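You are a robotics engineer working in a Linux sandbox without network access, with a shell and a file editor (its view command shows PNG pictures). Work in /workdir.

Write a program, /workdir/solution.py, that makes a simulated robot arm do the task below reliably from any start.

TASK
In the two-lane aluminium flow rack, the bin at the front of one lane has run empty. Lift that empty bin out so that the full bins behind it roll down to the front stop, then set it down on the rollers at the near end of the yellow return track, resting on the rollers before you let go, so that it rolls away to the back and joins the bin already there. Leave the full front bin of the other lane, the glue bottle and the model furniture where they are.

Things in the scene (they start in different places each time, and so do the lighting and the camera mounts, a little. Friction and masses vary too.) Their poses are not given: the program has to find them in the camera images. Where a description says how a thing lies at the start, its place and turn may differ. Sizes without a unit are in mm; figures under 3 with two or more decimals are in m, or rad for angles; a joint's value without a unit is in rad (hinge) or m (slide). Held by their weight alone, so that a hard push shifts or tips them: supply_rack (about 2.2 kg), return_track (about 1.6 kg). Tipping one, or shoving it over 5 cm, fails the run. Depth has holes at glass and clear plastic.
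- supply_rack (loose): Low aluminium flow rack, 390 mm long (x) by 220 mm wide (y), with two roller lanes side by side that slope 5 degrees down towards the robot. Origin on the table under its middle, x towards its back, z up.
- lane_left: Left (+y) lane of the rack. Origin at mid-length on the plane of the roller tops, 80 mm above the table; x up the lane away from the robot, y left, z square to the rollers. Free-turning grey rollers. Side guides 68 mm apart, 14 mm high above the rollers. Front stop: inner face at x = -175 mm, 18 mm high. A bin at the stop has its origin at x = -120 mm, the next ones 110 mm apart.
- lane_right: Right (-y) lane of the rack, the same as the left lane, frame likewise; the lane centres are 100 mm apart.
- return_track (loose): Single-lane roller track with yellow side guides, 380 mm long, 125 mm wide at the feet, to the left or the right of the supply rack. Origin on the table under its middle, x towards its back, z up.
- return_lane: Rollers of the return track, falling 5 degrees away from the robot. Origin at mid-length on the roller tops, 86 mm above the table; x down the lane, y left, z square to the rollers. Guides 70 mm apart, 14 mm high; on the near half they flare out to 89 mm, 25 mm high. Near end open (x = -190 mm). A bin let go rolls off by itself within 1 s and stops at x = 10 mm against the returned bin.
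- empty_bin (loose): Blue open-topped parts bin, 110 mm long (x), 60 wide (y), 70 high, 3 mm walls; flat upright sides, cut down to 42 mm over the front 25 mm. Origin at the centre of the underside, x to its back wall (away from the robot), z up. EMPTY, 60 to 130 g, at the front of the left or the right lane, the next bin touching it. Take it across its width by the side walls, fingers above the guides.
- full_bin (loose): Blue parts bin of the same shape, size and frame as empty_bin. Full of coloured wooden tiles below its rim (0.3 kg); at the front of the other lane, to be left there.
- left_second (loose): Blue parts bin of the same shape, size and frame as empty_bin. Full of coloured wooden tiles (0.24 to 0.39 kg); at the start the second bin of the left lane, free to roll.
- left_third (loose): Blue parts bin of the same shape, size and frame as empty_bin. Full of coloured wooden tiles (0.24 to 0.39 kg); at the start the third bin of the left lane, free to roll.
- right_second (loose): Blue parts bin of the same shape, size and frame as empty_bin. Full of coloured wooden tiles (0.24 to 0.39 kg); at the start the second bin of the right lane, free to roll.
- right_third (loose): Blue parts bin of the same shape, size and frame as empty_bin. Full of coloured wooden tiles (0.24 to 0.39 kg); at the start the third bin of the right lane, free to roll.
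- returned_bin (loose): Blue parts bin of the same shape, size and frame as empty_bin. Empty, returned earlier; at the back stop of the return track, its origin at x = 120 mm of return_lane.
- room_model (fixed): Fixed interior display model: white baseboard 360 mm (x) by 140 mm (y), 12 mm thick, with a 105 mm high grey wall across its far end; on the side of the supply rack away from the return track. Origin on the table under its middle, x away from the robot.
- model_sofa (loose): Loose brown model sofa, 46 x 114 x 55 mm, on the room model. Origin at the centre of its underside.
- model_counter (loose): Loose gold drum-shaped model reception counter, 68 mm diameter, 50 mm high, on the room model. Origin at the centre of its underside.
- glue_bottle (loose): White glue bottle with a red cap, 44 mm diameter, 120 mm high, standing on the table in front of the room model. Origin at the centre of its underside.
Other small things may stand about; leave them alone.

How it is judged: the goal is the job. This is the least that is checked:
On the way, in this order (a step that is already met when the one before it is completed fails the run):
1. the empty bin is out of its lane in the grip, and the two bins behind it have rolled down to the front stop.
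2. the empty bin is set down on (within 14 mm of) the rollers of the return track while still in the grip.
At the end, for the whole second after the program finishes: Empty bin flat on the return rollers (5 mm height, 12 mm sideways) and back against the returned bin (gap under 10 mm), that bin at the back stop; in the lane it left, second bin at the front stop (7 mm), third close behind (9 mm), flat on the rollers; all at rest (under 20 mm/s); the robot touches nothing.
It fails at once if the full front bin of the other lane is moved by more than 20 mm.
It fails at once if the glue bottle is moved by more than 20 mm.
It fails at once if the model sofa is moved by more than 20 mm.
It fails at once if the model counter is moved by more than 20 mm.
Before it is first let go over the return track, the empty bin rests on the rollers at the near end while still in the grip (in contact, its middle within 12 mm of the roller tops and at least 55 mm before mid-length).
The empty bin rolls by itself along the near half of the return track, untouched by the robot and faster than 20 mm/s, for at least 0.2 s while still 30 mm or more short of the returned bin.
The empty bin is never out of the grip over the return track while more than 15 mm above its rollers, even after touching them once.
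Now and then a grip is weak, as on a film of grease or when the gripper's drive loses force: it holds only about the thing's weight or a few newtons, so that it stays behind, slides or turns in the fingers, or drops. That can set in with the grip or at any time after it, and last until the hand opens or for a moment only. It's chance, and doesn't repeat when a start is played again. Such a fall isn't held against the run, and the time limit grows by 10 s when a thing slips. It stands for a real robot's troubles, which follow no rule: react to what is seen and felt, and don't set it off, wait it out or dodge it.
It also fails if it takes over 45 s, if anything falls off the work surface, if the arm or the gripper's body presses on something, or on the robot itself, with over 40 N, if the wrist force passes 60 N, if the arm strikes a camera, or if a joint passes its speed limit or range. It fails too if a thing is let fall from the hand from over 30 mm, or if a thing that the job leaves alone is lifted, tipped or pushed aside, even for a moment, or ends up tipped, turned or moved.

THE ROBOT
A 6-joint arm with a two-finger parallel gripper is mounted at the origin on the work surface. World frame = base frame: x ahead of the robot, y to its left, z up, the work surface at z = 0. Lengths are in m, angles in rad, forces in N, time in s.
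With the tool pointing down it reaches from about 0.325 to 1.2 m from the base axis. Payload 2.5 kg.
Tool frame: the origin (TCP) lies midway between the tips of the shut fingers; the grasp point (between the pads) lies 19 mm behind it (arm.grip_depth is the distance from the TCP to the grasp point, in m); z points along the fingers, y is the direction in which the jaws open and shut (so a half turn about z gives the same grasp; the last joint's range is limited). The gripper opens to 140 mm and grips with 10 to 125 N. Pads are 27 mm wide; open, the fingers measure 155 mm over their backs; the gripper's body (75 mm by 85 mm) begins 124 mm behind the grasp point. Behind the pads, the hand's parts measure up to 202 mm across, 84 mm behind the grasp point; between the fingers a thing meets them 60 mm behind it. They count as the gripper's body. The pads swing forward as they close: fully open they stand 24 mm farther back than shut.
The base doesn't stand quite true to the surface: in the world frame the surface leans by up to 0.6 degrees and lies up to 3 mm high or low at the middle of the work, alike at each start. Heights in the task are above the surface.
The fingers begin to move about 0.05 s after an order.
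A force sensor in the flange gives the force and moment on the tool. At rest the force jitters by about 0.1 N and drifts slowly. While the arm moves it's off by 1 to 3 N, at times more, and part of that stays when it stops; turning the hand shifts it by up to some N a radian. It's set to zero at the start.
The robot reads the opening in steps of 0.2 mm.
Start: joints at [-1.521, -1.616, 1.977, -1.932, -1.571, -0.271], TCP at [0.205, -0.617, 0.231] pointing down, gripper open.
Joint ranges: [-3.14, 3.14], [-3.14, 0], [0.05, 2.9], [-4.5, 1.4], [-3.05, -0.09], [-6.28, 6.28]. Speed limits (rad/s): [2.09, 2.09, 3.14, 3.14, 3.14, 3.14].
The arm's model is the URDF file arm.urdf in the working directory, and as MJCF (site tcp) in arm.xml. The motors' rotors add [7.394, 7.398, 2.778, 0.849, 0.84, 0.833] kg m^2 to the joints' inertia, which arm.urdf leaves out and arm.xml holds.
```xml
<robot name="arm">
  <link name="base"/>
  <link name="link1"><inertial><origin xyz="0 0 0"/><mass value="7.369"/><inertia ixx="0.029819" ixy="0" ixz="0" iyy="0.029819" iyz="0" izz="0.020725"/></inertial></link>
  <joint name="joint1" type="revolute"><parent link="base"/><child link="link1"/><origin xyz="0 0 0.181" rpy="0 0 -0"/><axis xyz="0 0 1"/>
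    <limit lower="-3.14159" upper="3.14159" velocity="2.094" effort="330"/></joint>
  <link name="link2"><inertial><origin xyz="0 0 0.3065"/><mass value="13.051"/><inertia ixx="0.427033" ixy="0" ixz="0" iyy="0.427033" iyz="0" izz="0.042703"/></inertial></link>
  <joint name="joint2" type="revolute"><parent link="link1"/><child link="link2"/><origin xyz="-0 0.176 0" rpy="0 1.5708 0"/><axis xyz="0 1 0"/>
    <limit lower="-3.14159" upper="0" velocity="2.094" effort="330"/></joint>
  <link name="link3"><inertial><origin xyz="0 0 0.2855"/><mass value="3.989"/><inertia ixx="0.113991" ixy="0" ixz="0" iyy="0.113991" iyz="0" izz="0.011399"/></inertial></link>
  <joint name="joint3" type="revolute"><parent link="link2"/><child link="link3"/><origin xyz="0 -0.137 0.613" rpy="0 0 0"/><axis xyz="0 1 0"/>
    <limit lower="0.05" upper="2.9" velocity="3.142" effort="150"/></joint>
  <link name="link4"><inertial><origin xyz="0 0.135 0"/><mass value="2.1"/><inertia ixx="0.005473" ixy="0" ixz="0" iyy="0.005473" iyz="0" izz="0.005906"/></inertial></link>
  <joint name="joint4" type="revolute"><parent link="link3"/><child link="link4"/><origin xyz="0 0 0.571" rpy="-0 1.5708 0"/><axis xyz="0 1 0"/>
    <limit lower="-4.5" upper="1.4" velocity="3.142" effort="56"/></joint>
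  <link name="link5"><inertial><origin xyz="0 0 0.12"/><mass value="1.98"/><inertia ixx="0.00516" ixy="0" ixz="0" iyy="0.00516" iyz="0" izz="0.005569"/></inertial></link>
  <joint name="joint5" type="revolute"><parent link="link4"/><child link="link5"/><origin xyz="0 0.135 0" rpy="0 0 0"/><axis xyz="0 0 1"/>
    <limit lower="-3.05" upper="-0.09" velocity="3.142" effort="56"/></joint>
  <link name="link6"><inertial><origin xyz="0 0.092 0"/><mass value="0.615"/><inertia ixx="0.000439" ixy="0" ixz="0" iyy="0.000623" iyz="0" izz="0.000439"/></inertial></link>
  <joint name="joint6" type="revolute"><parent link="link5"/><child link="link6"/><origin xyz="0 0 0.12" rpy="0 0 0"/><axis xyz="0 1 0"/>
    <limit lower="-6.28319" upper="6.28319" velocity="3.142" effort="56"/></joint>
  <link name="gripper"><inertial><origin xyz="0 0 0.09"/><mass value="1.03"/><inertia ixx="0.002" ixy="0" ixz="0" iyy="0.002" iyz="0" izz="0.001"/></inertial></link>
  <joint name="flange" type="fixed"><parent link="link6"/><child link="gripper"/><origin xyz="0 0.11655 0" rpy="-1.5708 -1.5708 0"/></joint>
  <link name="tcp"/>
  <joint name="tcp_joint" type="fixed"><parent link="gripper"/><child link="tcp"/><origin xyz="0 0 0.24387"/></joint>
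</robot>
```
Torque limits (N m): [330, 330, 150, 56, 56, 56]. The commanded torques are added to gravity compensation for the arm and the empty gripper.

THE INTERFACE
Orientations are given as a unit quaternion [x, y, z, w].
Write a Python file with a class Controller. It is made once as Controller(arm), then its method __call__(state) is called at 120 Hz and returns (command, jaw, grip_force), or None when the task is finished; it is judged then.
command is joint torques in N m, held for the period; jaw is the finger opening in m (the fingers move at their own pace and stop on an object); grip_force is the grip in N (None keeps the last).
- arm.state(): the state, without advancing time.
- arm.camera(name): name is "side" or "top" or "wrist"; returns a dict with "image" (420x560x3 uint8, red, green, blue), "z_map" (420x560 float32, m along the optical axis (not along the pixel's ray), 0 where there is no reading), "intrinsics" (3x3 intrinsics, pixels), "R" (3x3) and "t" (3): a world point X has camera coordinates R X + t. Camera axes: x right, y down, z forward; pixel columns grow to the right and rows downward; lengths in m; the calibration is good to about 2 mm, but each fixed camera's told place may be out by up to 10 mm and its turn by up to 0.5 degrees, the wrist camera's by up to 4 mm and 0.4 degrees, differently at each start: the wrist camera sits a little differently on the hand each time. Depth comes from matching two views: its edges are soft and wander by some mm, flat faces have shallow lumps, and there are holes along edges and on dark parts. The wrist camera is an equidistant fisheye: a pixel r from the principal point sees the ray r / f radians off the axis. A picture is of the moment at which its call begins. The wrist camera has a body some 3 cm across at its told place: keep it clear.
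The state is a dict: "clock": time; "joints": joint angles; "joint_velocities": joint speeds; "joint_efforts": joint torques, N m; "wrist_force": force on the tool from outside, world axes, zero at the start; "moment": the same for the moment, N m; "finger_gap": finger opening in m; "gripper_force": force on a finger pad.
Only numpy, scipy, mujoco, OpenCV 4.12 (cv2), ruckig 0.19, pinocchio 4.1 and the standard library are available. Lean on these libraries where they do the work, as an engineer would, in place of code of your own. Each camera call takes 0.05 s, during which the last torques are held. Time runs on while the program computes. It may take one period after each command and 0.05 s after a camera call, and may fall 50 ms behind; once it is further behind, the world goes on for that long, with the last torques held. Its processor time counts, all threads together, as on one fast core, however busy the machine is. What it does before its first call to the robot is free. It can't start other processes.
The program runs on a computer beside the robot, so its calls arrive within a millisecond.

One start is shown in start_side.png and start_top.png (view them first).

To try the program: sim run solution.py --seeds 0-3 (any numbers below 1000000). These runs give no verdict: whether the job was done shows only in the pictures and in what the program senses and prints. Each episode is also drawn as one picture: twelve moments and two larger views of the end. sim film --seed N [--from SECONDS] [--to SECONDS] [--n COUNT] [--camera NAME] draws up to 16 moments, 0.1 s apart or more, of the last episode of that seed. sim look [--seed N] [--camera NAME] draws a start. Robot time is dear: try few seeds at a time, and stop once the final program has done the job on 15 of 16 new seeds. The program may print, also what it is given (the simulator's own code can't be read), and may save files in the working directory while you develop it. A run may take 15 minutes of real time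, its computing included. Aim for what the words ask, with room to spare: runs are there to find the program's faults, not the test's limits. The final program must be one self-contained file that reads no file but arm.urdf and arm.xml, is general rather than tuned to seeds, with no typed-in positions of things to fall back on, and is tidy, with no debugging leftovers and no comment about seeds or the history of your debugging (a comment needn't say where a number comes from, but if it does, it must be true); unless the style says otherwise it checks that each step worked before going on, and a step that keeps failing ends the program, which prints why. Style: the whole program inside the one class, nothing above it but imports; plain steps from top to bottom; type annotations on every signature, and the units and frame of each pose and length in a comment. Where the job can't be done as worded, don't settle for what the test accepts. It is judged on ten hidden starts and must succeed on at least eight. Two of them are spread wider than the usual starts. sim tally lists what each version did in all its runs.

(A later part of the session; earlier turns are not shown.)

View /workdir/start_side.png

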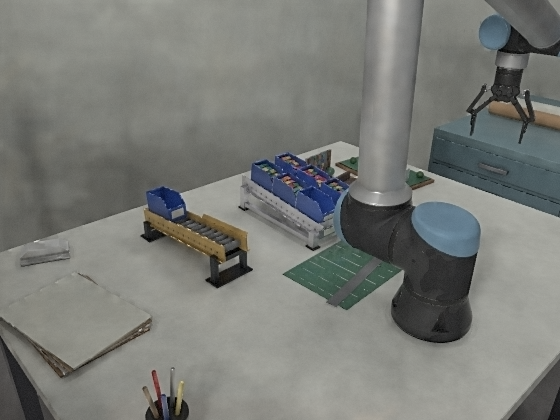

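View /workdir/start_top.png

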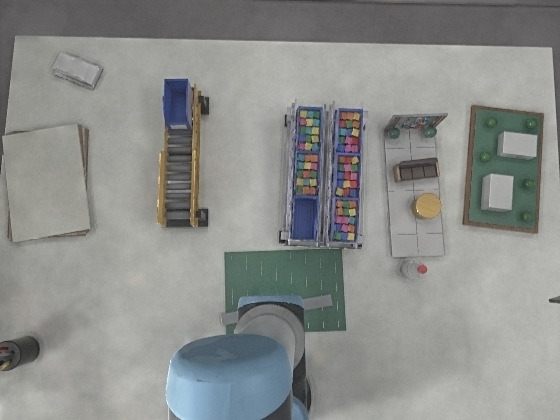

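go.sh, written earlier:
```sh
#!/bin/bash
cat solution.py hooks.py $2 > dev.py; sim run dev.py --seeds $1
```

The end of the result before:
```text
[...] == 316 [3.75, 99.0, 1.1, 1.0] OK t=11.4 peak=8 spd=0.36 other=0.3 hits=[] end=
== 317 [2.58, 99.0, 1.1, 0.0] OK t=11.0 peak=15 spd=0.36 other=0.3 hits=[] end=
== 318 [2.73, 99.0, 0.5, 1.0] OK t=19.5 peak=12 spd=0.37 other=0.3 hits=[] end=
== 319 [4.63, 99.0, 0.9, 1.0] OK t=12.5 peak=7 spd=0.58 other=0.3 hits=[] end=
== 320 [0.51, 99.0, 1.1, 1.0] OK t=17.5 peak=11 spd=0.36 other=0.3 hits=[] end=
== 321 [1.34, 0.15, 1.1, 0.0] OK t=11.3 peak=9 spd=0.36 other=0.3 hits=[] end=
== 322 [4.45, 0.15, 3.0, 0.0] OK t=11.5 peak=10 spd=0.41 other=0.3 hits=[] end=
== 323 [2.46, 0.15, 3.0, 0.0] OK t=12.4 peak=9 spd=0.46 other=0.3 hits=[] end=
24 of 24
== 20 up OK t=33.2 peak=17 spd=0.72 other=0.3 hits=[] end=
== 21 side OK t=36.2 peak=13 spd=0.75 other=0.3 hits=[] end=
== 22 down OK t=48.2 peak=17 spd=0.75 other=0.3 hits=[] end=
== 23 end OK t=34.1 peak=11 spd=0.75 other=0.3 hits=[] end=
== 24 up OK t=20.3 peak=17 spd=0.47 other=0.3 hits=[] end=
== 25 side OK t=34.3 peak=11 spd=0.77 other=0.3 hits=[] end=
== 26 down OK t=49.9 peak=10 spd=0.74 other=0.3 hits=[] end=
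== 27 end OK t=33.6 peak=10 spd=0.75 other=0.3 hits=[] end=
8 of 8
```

```bash
cd /workdir; python - <<'E'
s=open('solution.py').read()
a='''        if not free:
            yield from self.move(self.pose(z=-0.0006)'''
assert a in s
s=s.replace(a,'''        if not free:  # a little further seats it firmly
            yield from self.move(self.pose(z=-0.0006)''').replace("and at most `beyond` (m) past it.","and up to about `beyond` (m) past it.")
open('solution.py','w').write(s)
E
sim run solution.py --seeds 1000-1007
```

```text
seed 1000: ran (13.24 s, 0.07 s of it while the program computed)
  peaks (forces smoothed over 0.04 s; joint_speed as a share of its limit): {'wrist_N': 4.63, 'joint_speed': 0.42}
  printed:
    Done: the queue has rolled down and the empty bin has joined the returned one.
seed 1001: ran (12.2 s, 0.07 s of it while the program computed)
  peaks (forces smoothed over 0.04 s; joint_speed as a share of its limit): {'wrist_N': 4.98, 'joint_speed': 0.36}
  printed:
    Done: the queue has rolled down and the empty bin has joined the returned one.
seed 1002: ran (15.02 s, 0.07 s of it while the program computed)
  peaks (forces smoothed over 0.04 s; joint_speed as a share of its limit): {'wrist_N': 5.83, 'joint_speed': 0.55}
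  printed:
    Done: the queue has rolled down and the empty bin has joined the returned one.
seed 1003: ran (12.95 s, 0.07 s of it while the program computed)
  peaks (forces smoothed over 0.04 s; joint_speed as a share of its limit): {'wrist_N': 5.98, 'joint_speed': 0.36}
  printed:
    Done: the queue has rolled down and the empty bin has joined the returned one.
seed 1004: ran (14.29 s)
  peaks (forces smoothed over 0.04 s; joint_speed as a share of its limit): {'wrist_N': 5.2, 'joint_speed': 0.58}
  printed:
    Done: the queue has rolled down and the empty bin has joined the returned one.
seed 1005: ran (14.64 s, 0.05 s of it while the program computed)
  peaks (forces smoothed over 0.04 s; joint_speed as a share of its limit): {'wrist_N': 5.89, 'joint_speed': 0.56}
  printed:
    Done: the queue has rolled down and the empty bin has joined the returned one.
seed 1006: ran (13.03 s, 0.06 s of it while the program computed)
  peaks (forces smoothed over 0.04 s; joint_speed as a share of its limit): {'wrist_N': 5.95, 'joint_speed': 0.36}
  printed:
    Done: the queue has rolled down and the empty bin has joined the returned one.
seed 1007: ran (14.07 s, 0.06 s of it while the program computed)
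  peaks (forces smoothed over 0.04 s; joint_speed as a share of its limit): {'wrist_N': 6.53, 'joint_speed': 0.52}
  printed:
    Done: the queue has rolled down and the empty bin has joined the returned one.
seed 1000 drawn, picture: /workdir/pics/film_35_1000.png
seed 1001 drawn, picture: /workdir/pics/film_35_1001.png
seed 1002 drawn, picture: /workdir/pics/film_35_1002.png
seed 1003 drawn, picture: /workdir/pics/film_35_1003.png
seed 1004 drawn, picture: /workdir/pics/film_35_1004.png
seed 1005 drawn, picture: /workdir/pics/film_35_1005.png
seed 1006 drawn, picture: /workdir/pics/film_35_1006.png
seed 1007 drawn, picture: /workdir/pics/film_35_1007.png
8 run
```

```bash
cd /workdir; sim run solution.py --seeds 1008-1015 | grep -v drawn; python - <<'E'
import cv2,glob,numpy as np
for k,r in enumerate((range(1000,1008),range(1008,1016))):
    ims=[cv2.putText(cv2.resize(cv2.imread(sorted(glob.glob(f'pics/film_*_{s}.png'))[-1])[675:],None,fx=.75,fy=.75,interpolation=cv2.INTER_AREA),str(s),(5,35),0,.7,(0,0,255),2) for s in r]
    cv2.imwrite(f'e{k}.png',np.vstack([np.hstack(ims[i*2:i*2+2]) for i in range(4)]))
E
```

View /workdir/e0.png

View /workdir/e1.png

```text
seed 1008: ran (13.96 s, 0.11 s of it while the program computed)
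  peaks (forces smoothed over 0.04 s; joint_speed as a share of its limit): {'wrist_N': 5.11, 'joint_speed': 0.6}
  printed:
    Done: the queue has rolled down and the empty bin has joined the returned one.
seed 1009: ran (14.56 s, 0.07 s of it while the program computed)
  peaks (forces smoothed over 0.04 s; joint_speed as a share of its limit): {'wrist_N': 5.2, 'joint_speed': 0.56}
  printed:
    Done: the queue has rolled down and the empty bin has joined the returned one.
seed 1010: ran (14.77 s, 0.06 s of it while the program computed)
  peaks (forces smoothed over 0.04 s; joint_speed as a share of its limit): {'wrist_N': 4.84, 'joint_speed': 0.55}
  printed:
    Done: the queue has rolled down and the empty bin has joined the returned one.
seed 1011: ran (13.35 s, 0.07 s of it while the program computed)
  peaks (forces smoothed over 0.04 s; joint_speed as a share of its limit): {'wrist_N': 7.21, 'joint_speed': 0.52}
  printed:
    Done: the queue has rolled down and the empty bin has joined the returned one.
seed 1012: ran (14.27 s)
  peaks (forces smoothed over 0.04 s; joint_speed as a share of its limit): {'wrist_N': 5.37, 'joint_speed': 0.57}
  printed:
    Done: the queue has rolled down and the empty bin has joined the returned one.
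seed 1013: ran (12.27 s, 0.06 s of it while the program computed)
  peaks (forces smoothed over 0.04 s; joint_speed as a share of its limit): {'wrist_N': 5.58, 'joint_speed': 0.36}
  printed:
    Done: the queue has rolled down and the empty bin has joined the returned one.
seed 1014: ran (14.27 s, 0.07 s of it while the program computed)
  peaks (forces smoothed over 0.04 s; joint_speed as a share of its limit): {'wrist_N': 5.18, 'joint_speed': 0.53}
  printed:
    Done: the queue has rolled down and the empty bin has joined the returned one.
seed 1015: ran (12.86 s)
  peaks (forces smoothed over 0.04 s; joint_speed as a share of its limit): {'wrist_N': 4.51, 'joint_speed': 0.41}
  printed:
    Done: the queue has rolled down and the empty bin has joined the returned one.
8 run
```

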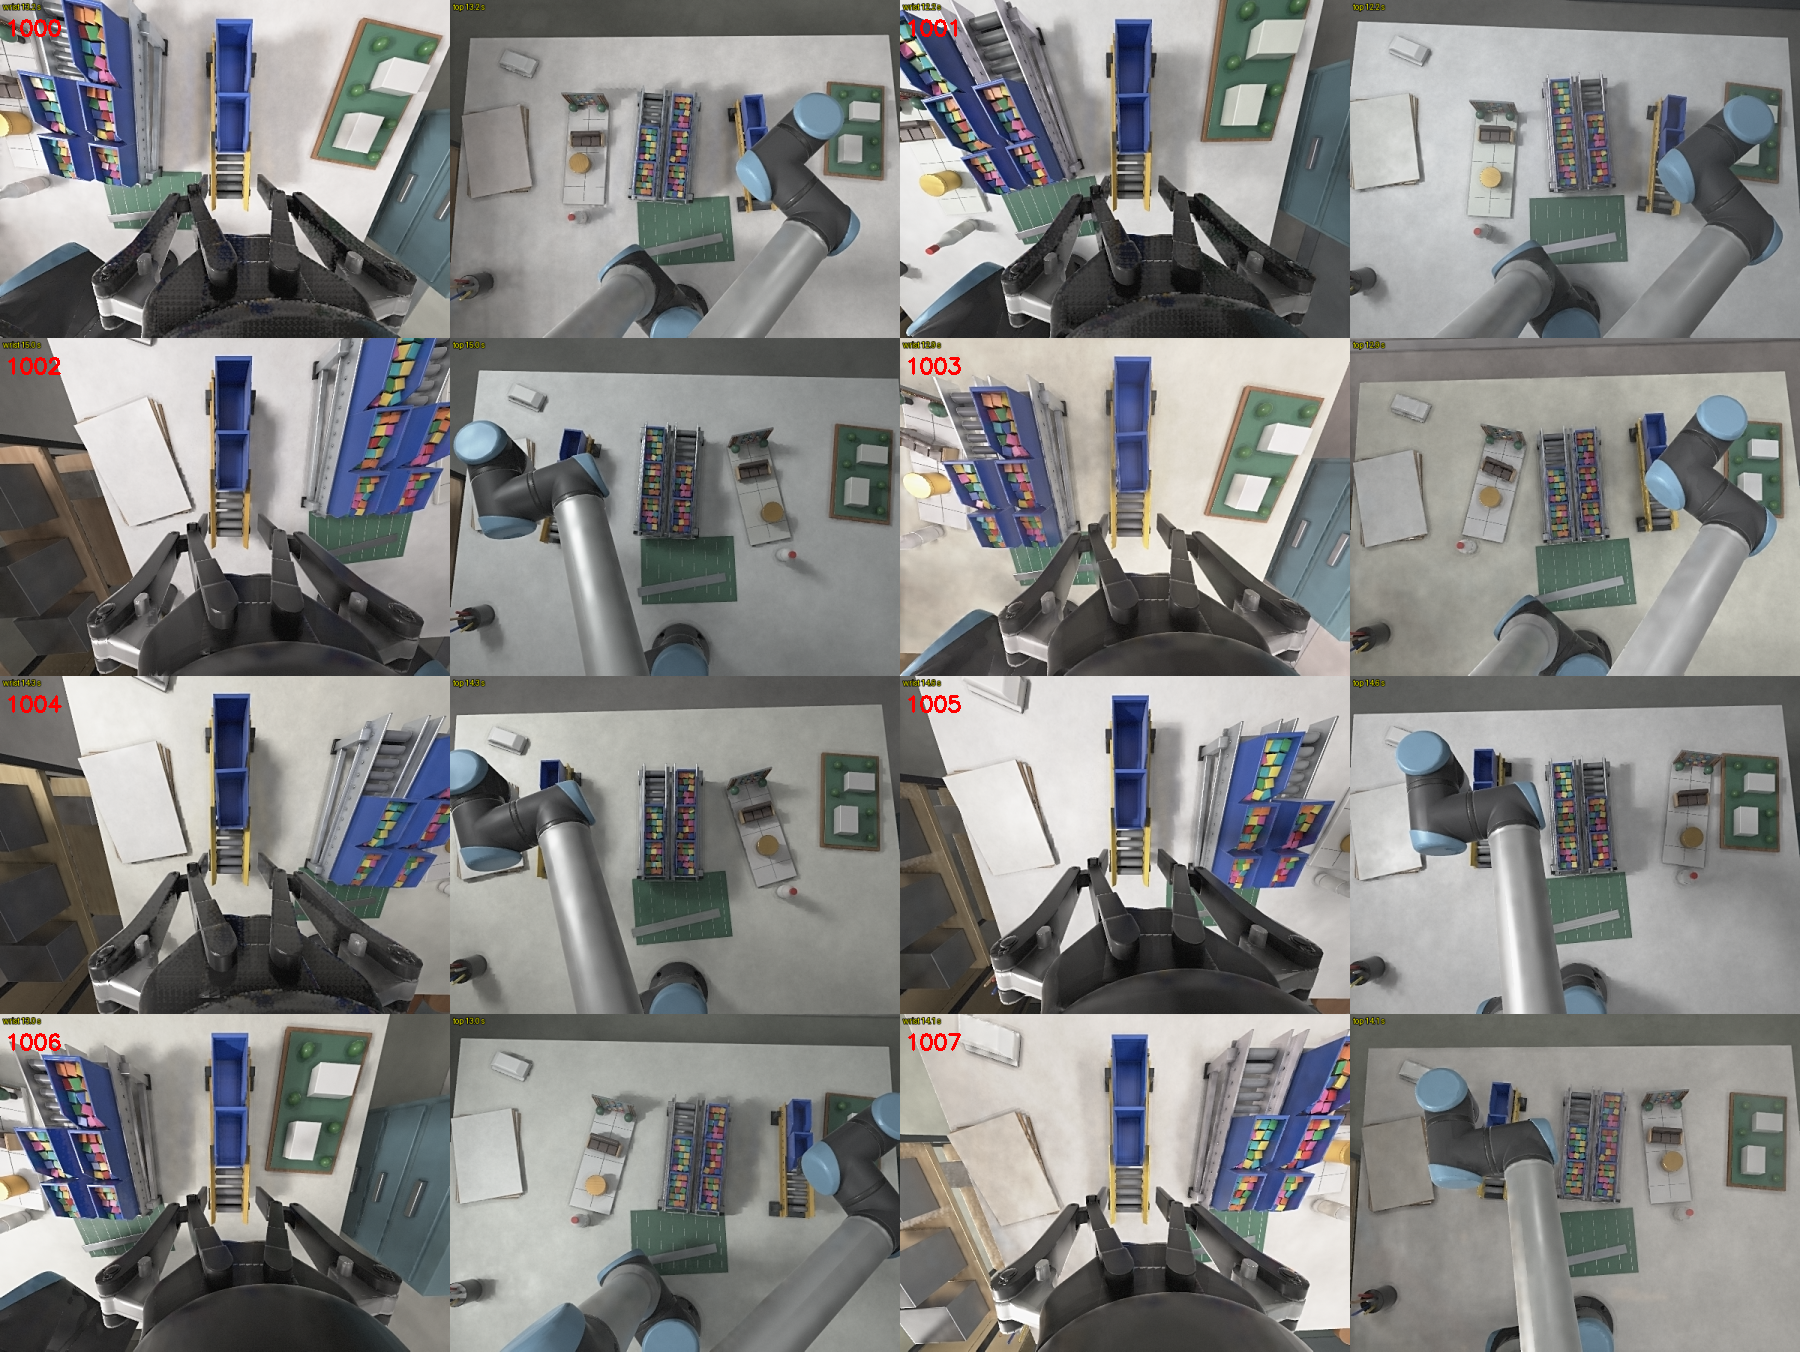

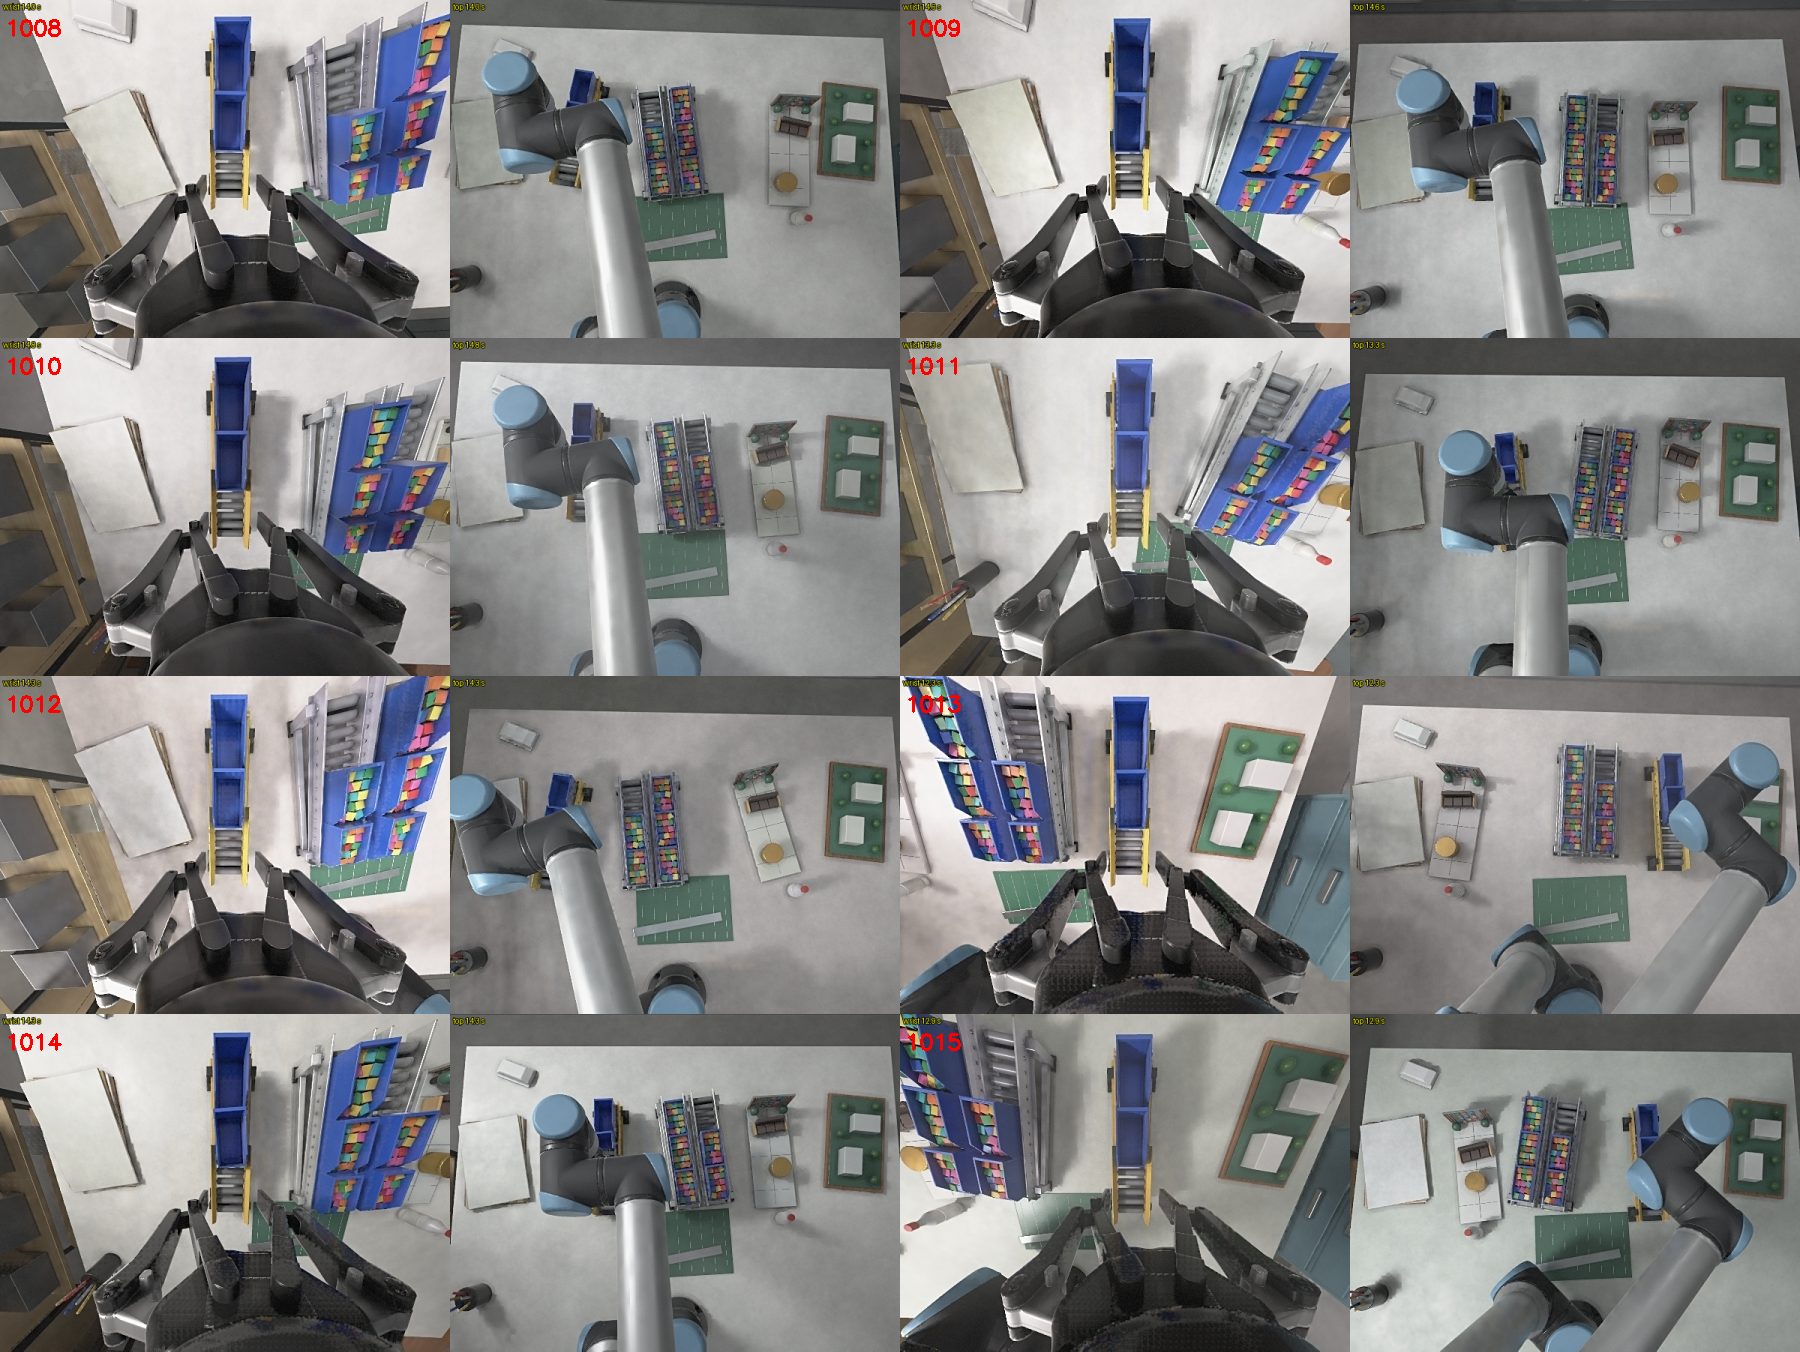

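```bash
cd /workdir; sim film --seed 1013 --from 9.0 --to 10.6 --n 16 --camera wrist; sim tally; python - <<'E'
import ast
t=ast.parse(open('solution.py').read())
print([type(n).__name__ for n in t.body])
print('unannotated:',[f.name for f in ast.walk(t) if isinstance(f,ast.FunctionDef) and (f.returns is None or any(a.annotation is None and a.arg!='self' for a in f.args.args))])
E
grep -n -i "seed\|debug\|open(" solution.py; wc -l solution.py; mkdir -p dev; mv base.py c.py dev.py go.sh hooks.py lg.py mock.py probe0.py stage.py t*.py v1.py viz.py m*.png e?.png d dev/; rm -rf __pycache__; ls . pics | grep -v film_
```

```text
picture: /workdir/pics/part_2_1013.png
version 1, probe0.py: 2 runs, on seeds 0-1; peak wrist force 0 N, highest fall 0 mm, largest shift of a thing to be left alone 0 mm
version 2, base.py: 2 runs, on seeds 1-2; peak wrist force 0 N, highest fall 0 mm, largest shift of a thing to be left alone 0 mm
version 3, base.py: 2 runs, on seeds 1-2; peak wrist force 2 N, highest fall 0 mm, largest shift of a thing to be left alone 0 mm
version 4, dev.py: 4 runs, on seeds 0-3; peak wrist force 9 N, highest fall 0 mm, largest shift of a thing to be left alone 1 mm
version 5, dev.py: 6 runs, on seeds 4-9; peak wrist force 8 N, highest fall 0 mm, largest shift of a thing to be left alone 1 mm
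version 6, dev.py: 6 runs, on seeds 9-14; peak wrist force 8 N, highest fall 0 mm, largest shift of a thing to be left alone 1 mm
version 7, dev.py: 2 runs, on seeds 6-7; peak wrist force 8 N, highest fall 1 mm, largest shift of a thing to be left alone 1 mm
version 8, dev.py: 3 runs, on seeds 7-9; peak wrist force 8 N, highest fall 0 mm, largest shift of a thing to be left alone 1 mm
version 9, solution.py as it stands: 16 runs, on seeds 1000-1015; peak wrist force 7 N, highest fall 0 mm, largest shift of a thing to be left alone 1 mm
['ImportFrom', 'ImportFrom', 'ImportFrom', 'ImportFrom', 'Import', 'Import', 'Import', 'Import', 'ImportFrom', 'ImportFrom', 'ClassDef']
unannotated: []
901 solution.py
.:
arm.urdf
arm.xml
dev
pics
solution.py
start_side.png
start_top.png

pics:
look_1.png
look_2.png
look_3.png
look_4.png
look_5.png
part_0_9.png
part_1_8.png
part_2_1013.png
```

View /workdir/pics/part_2_1013.png

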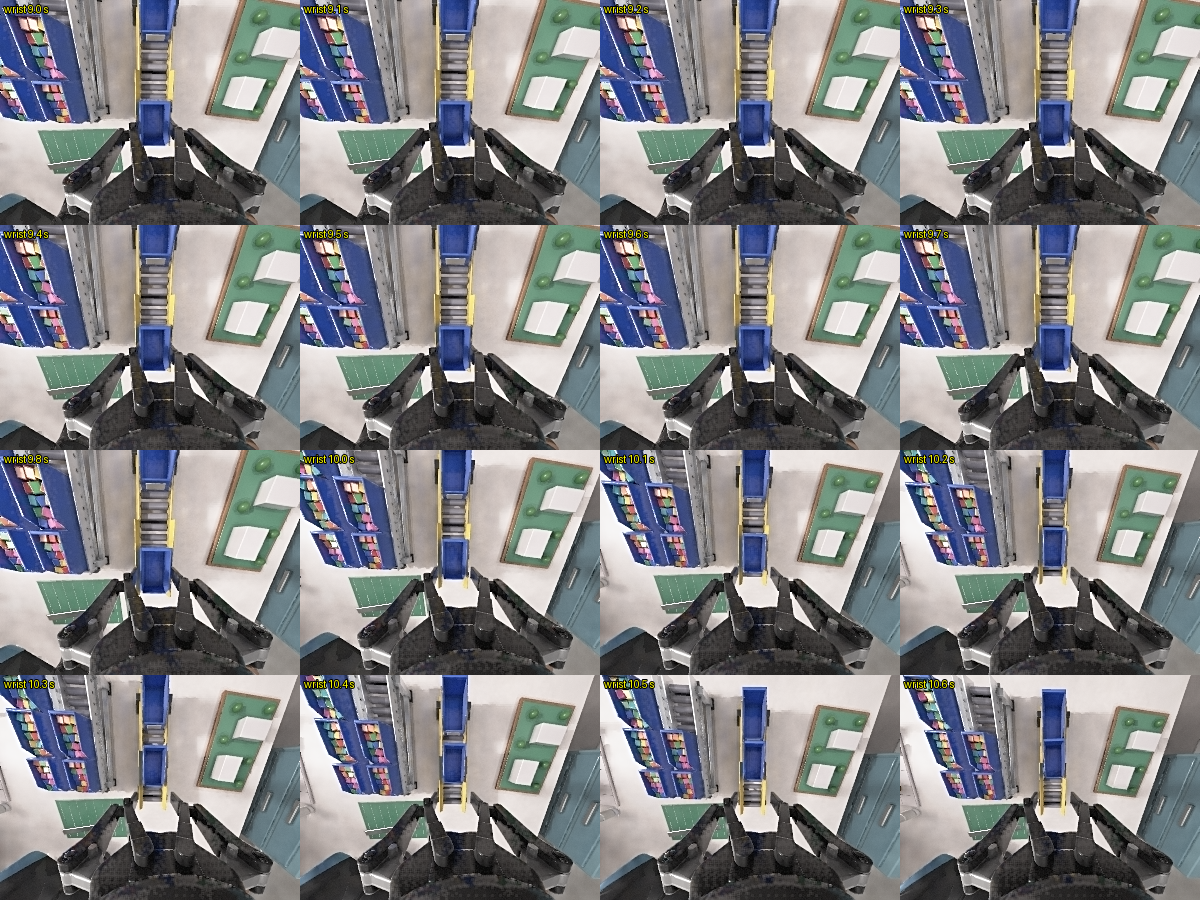

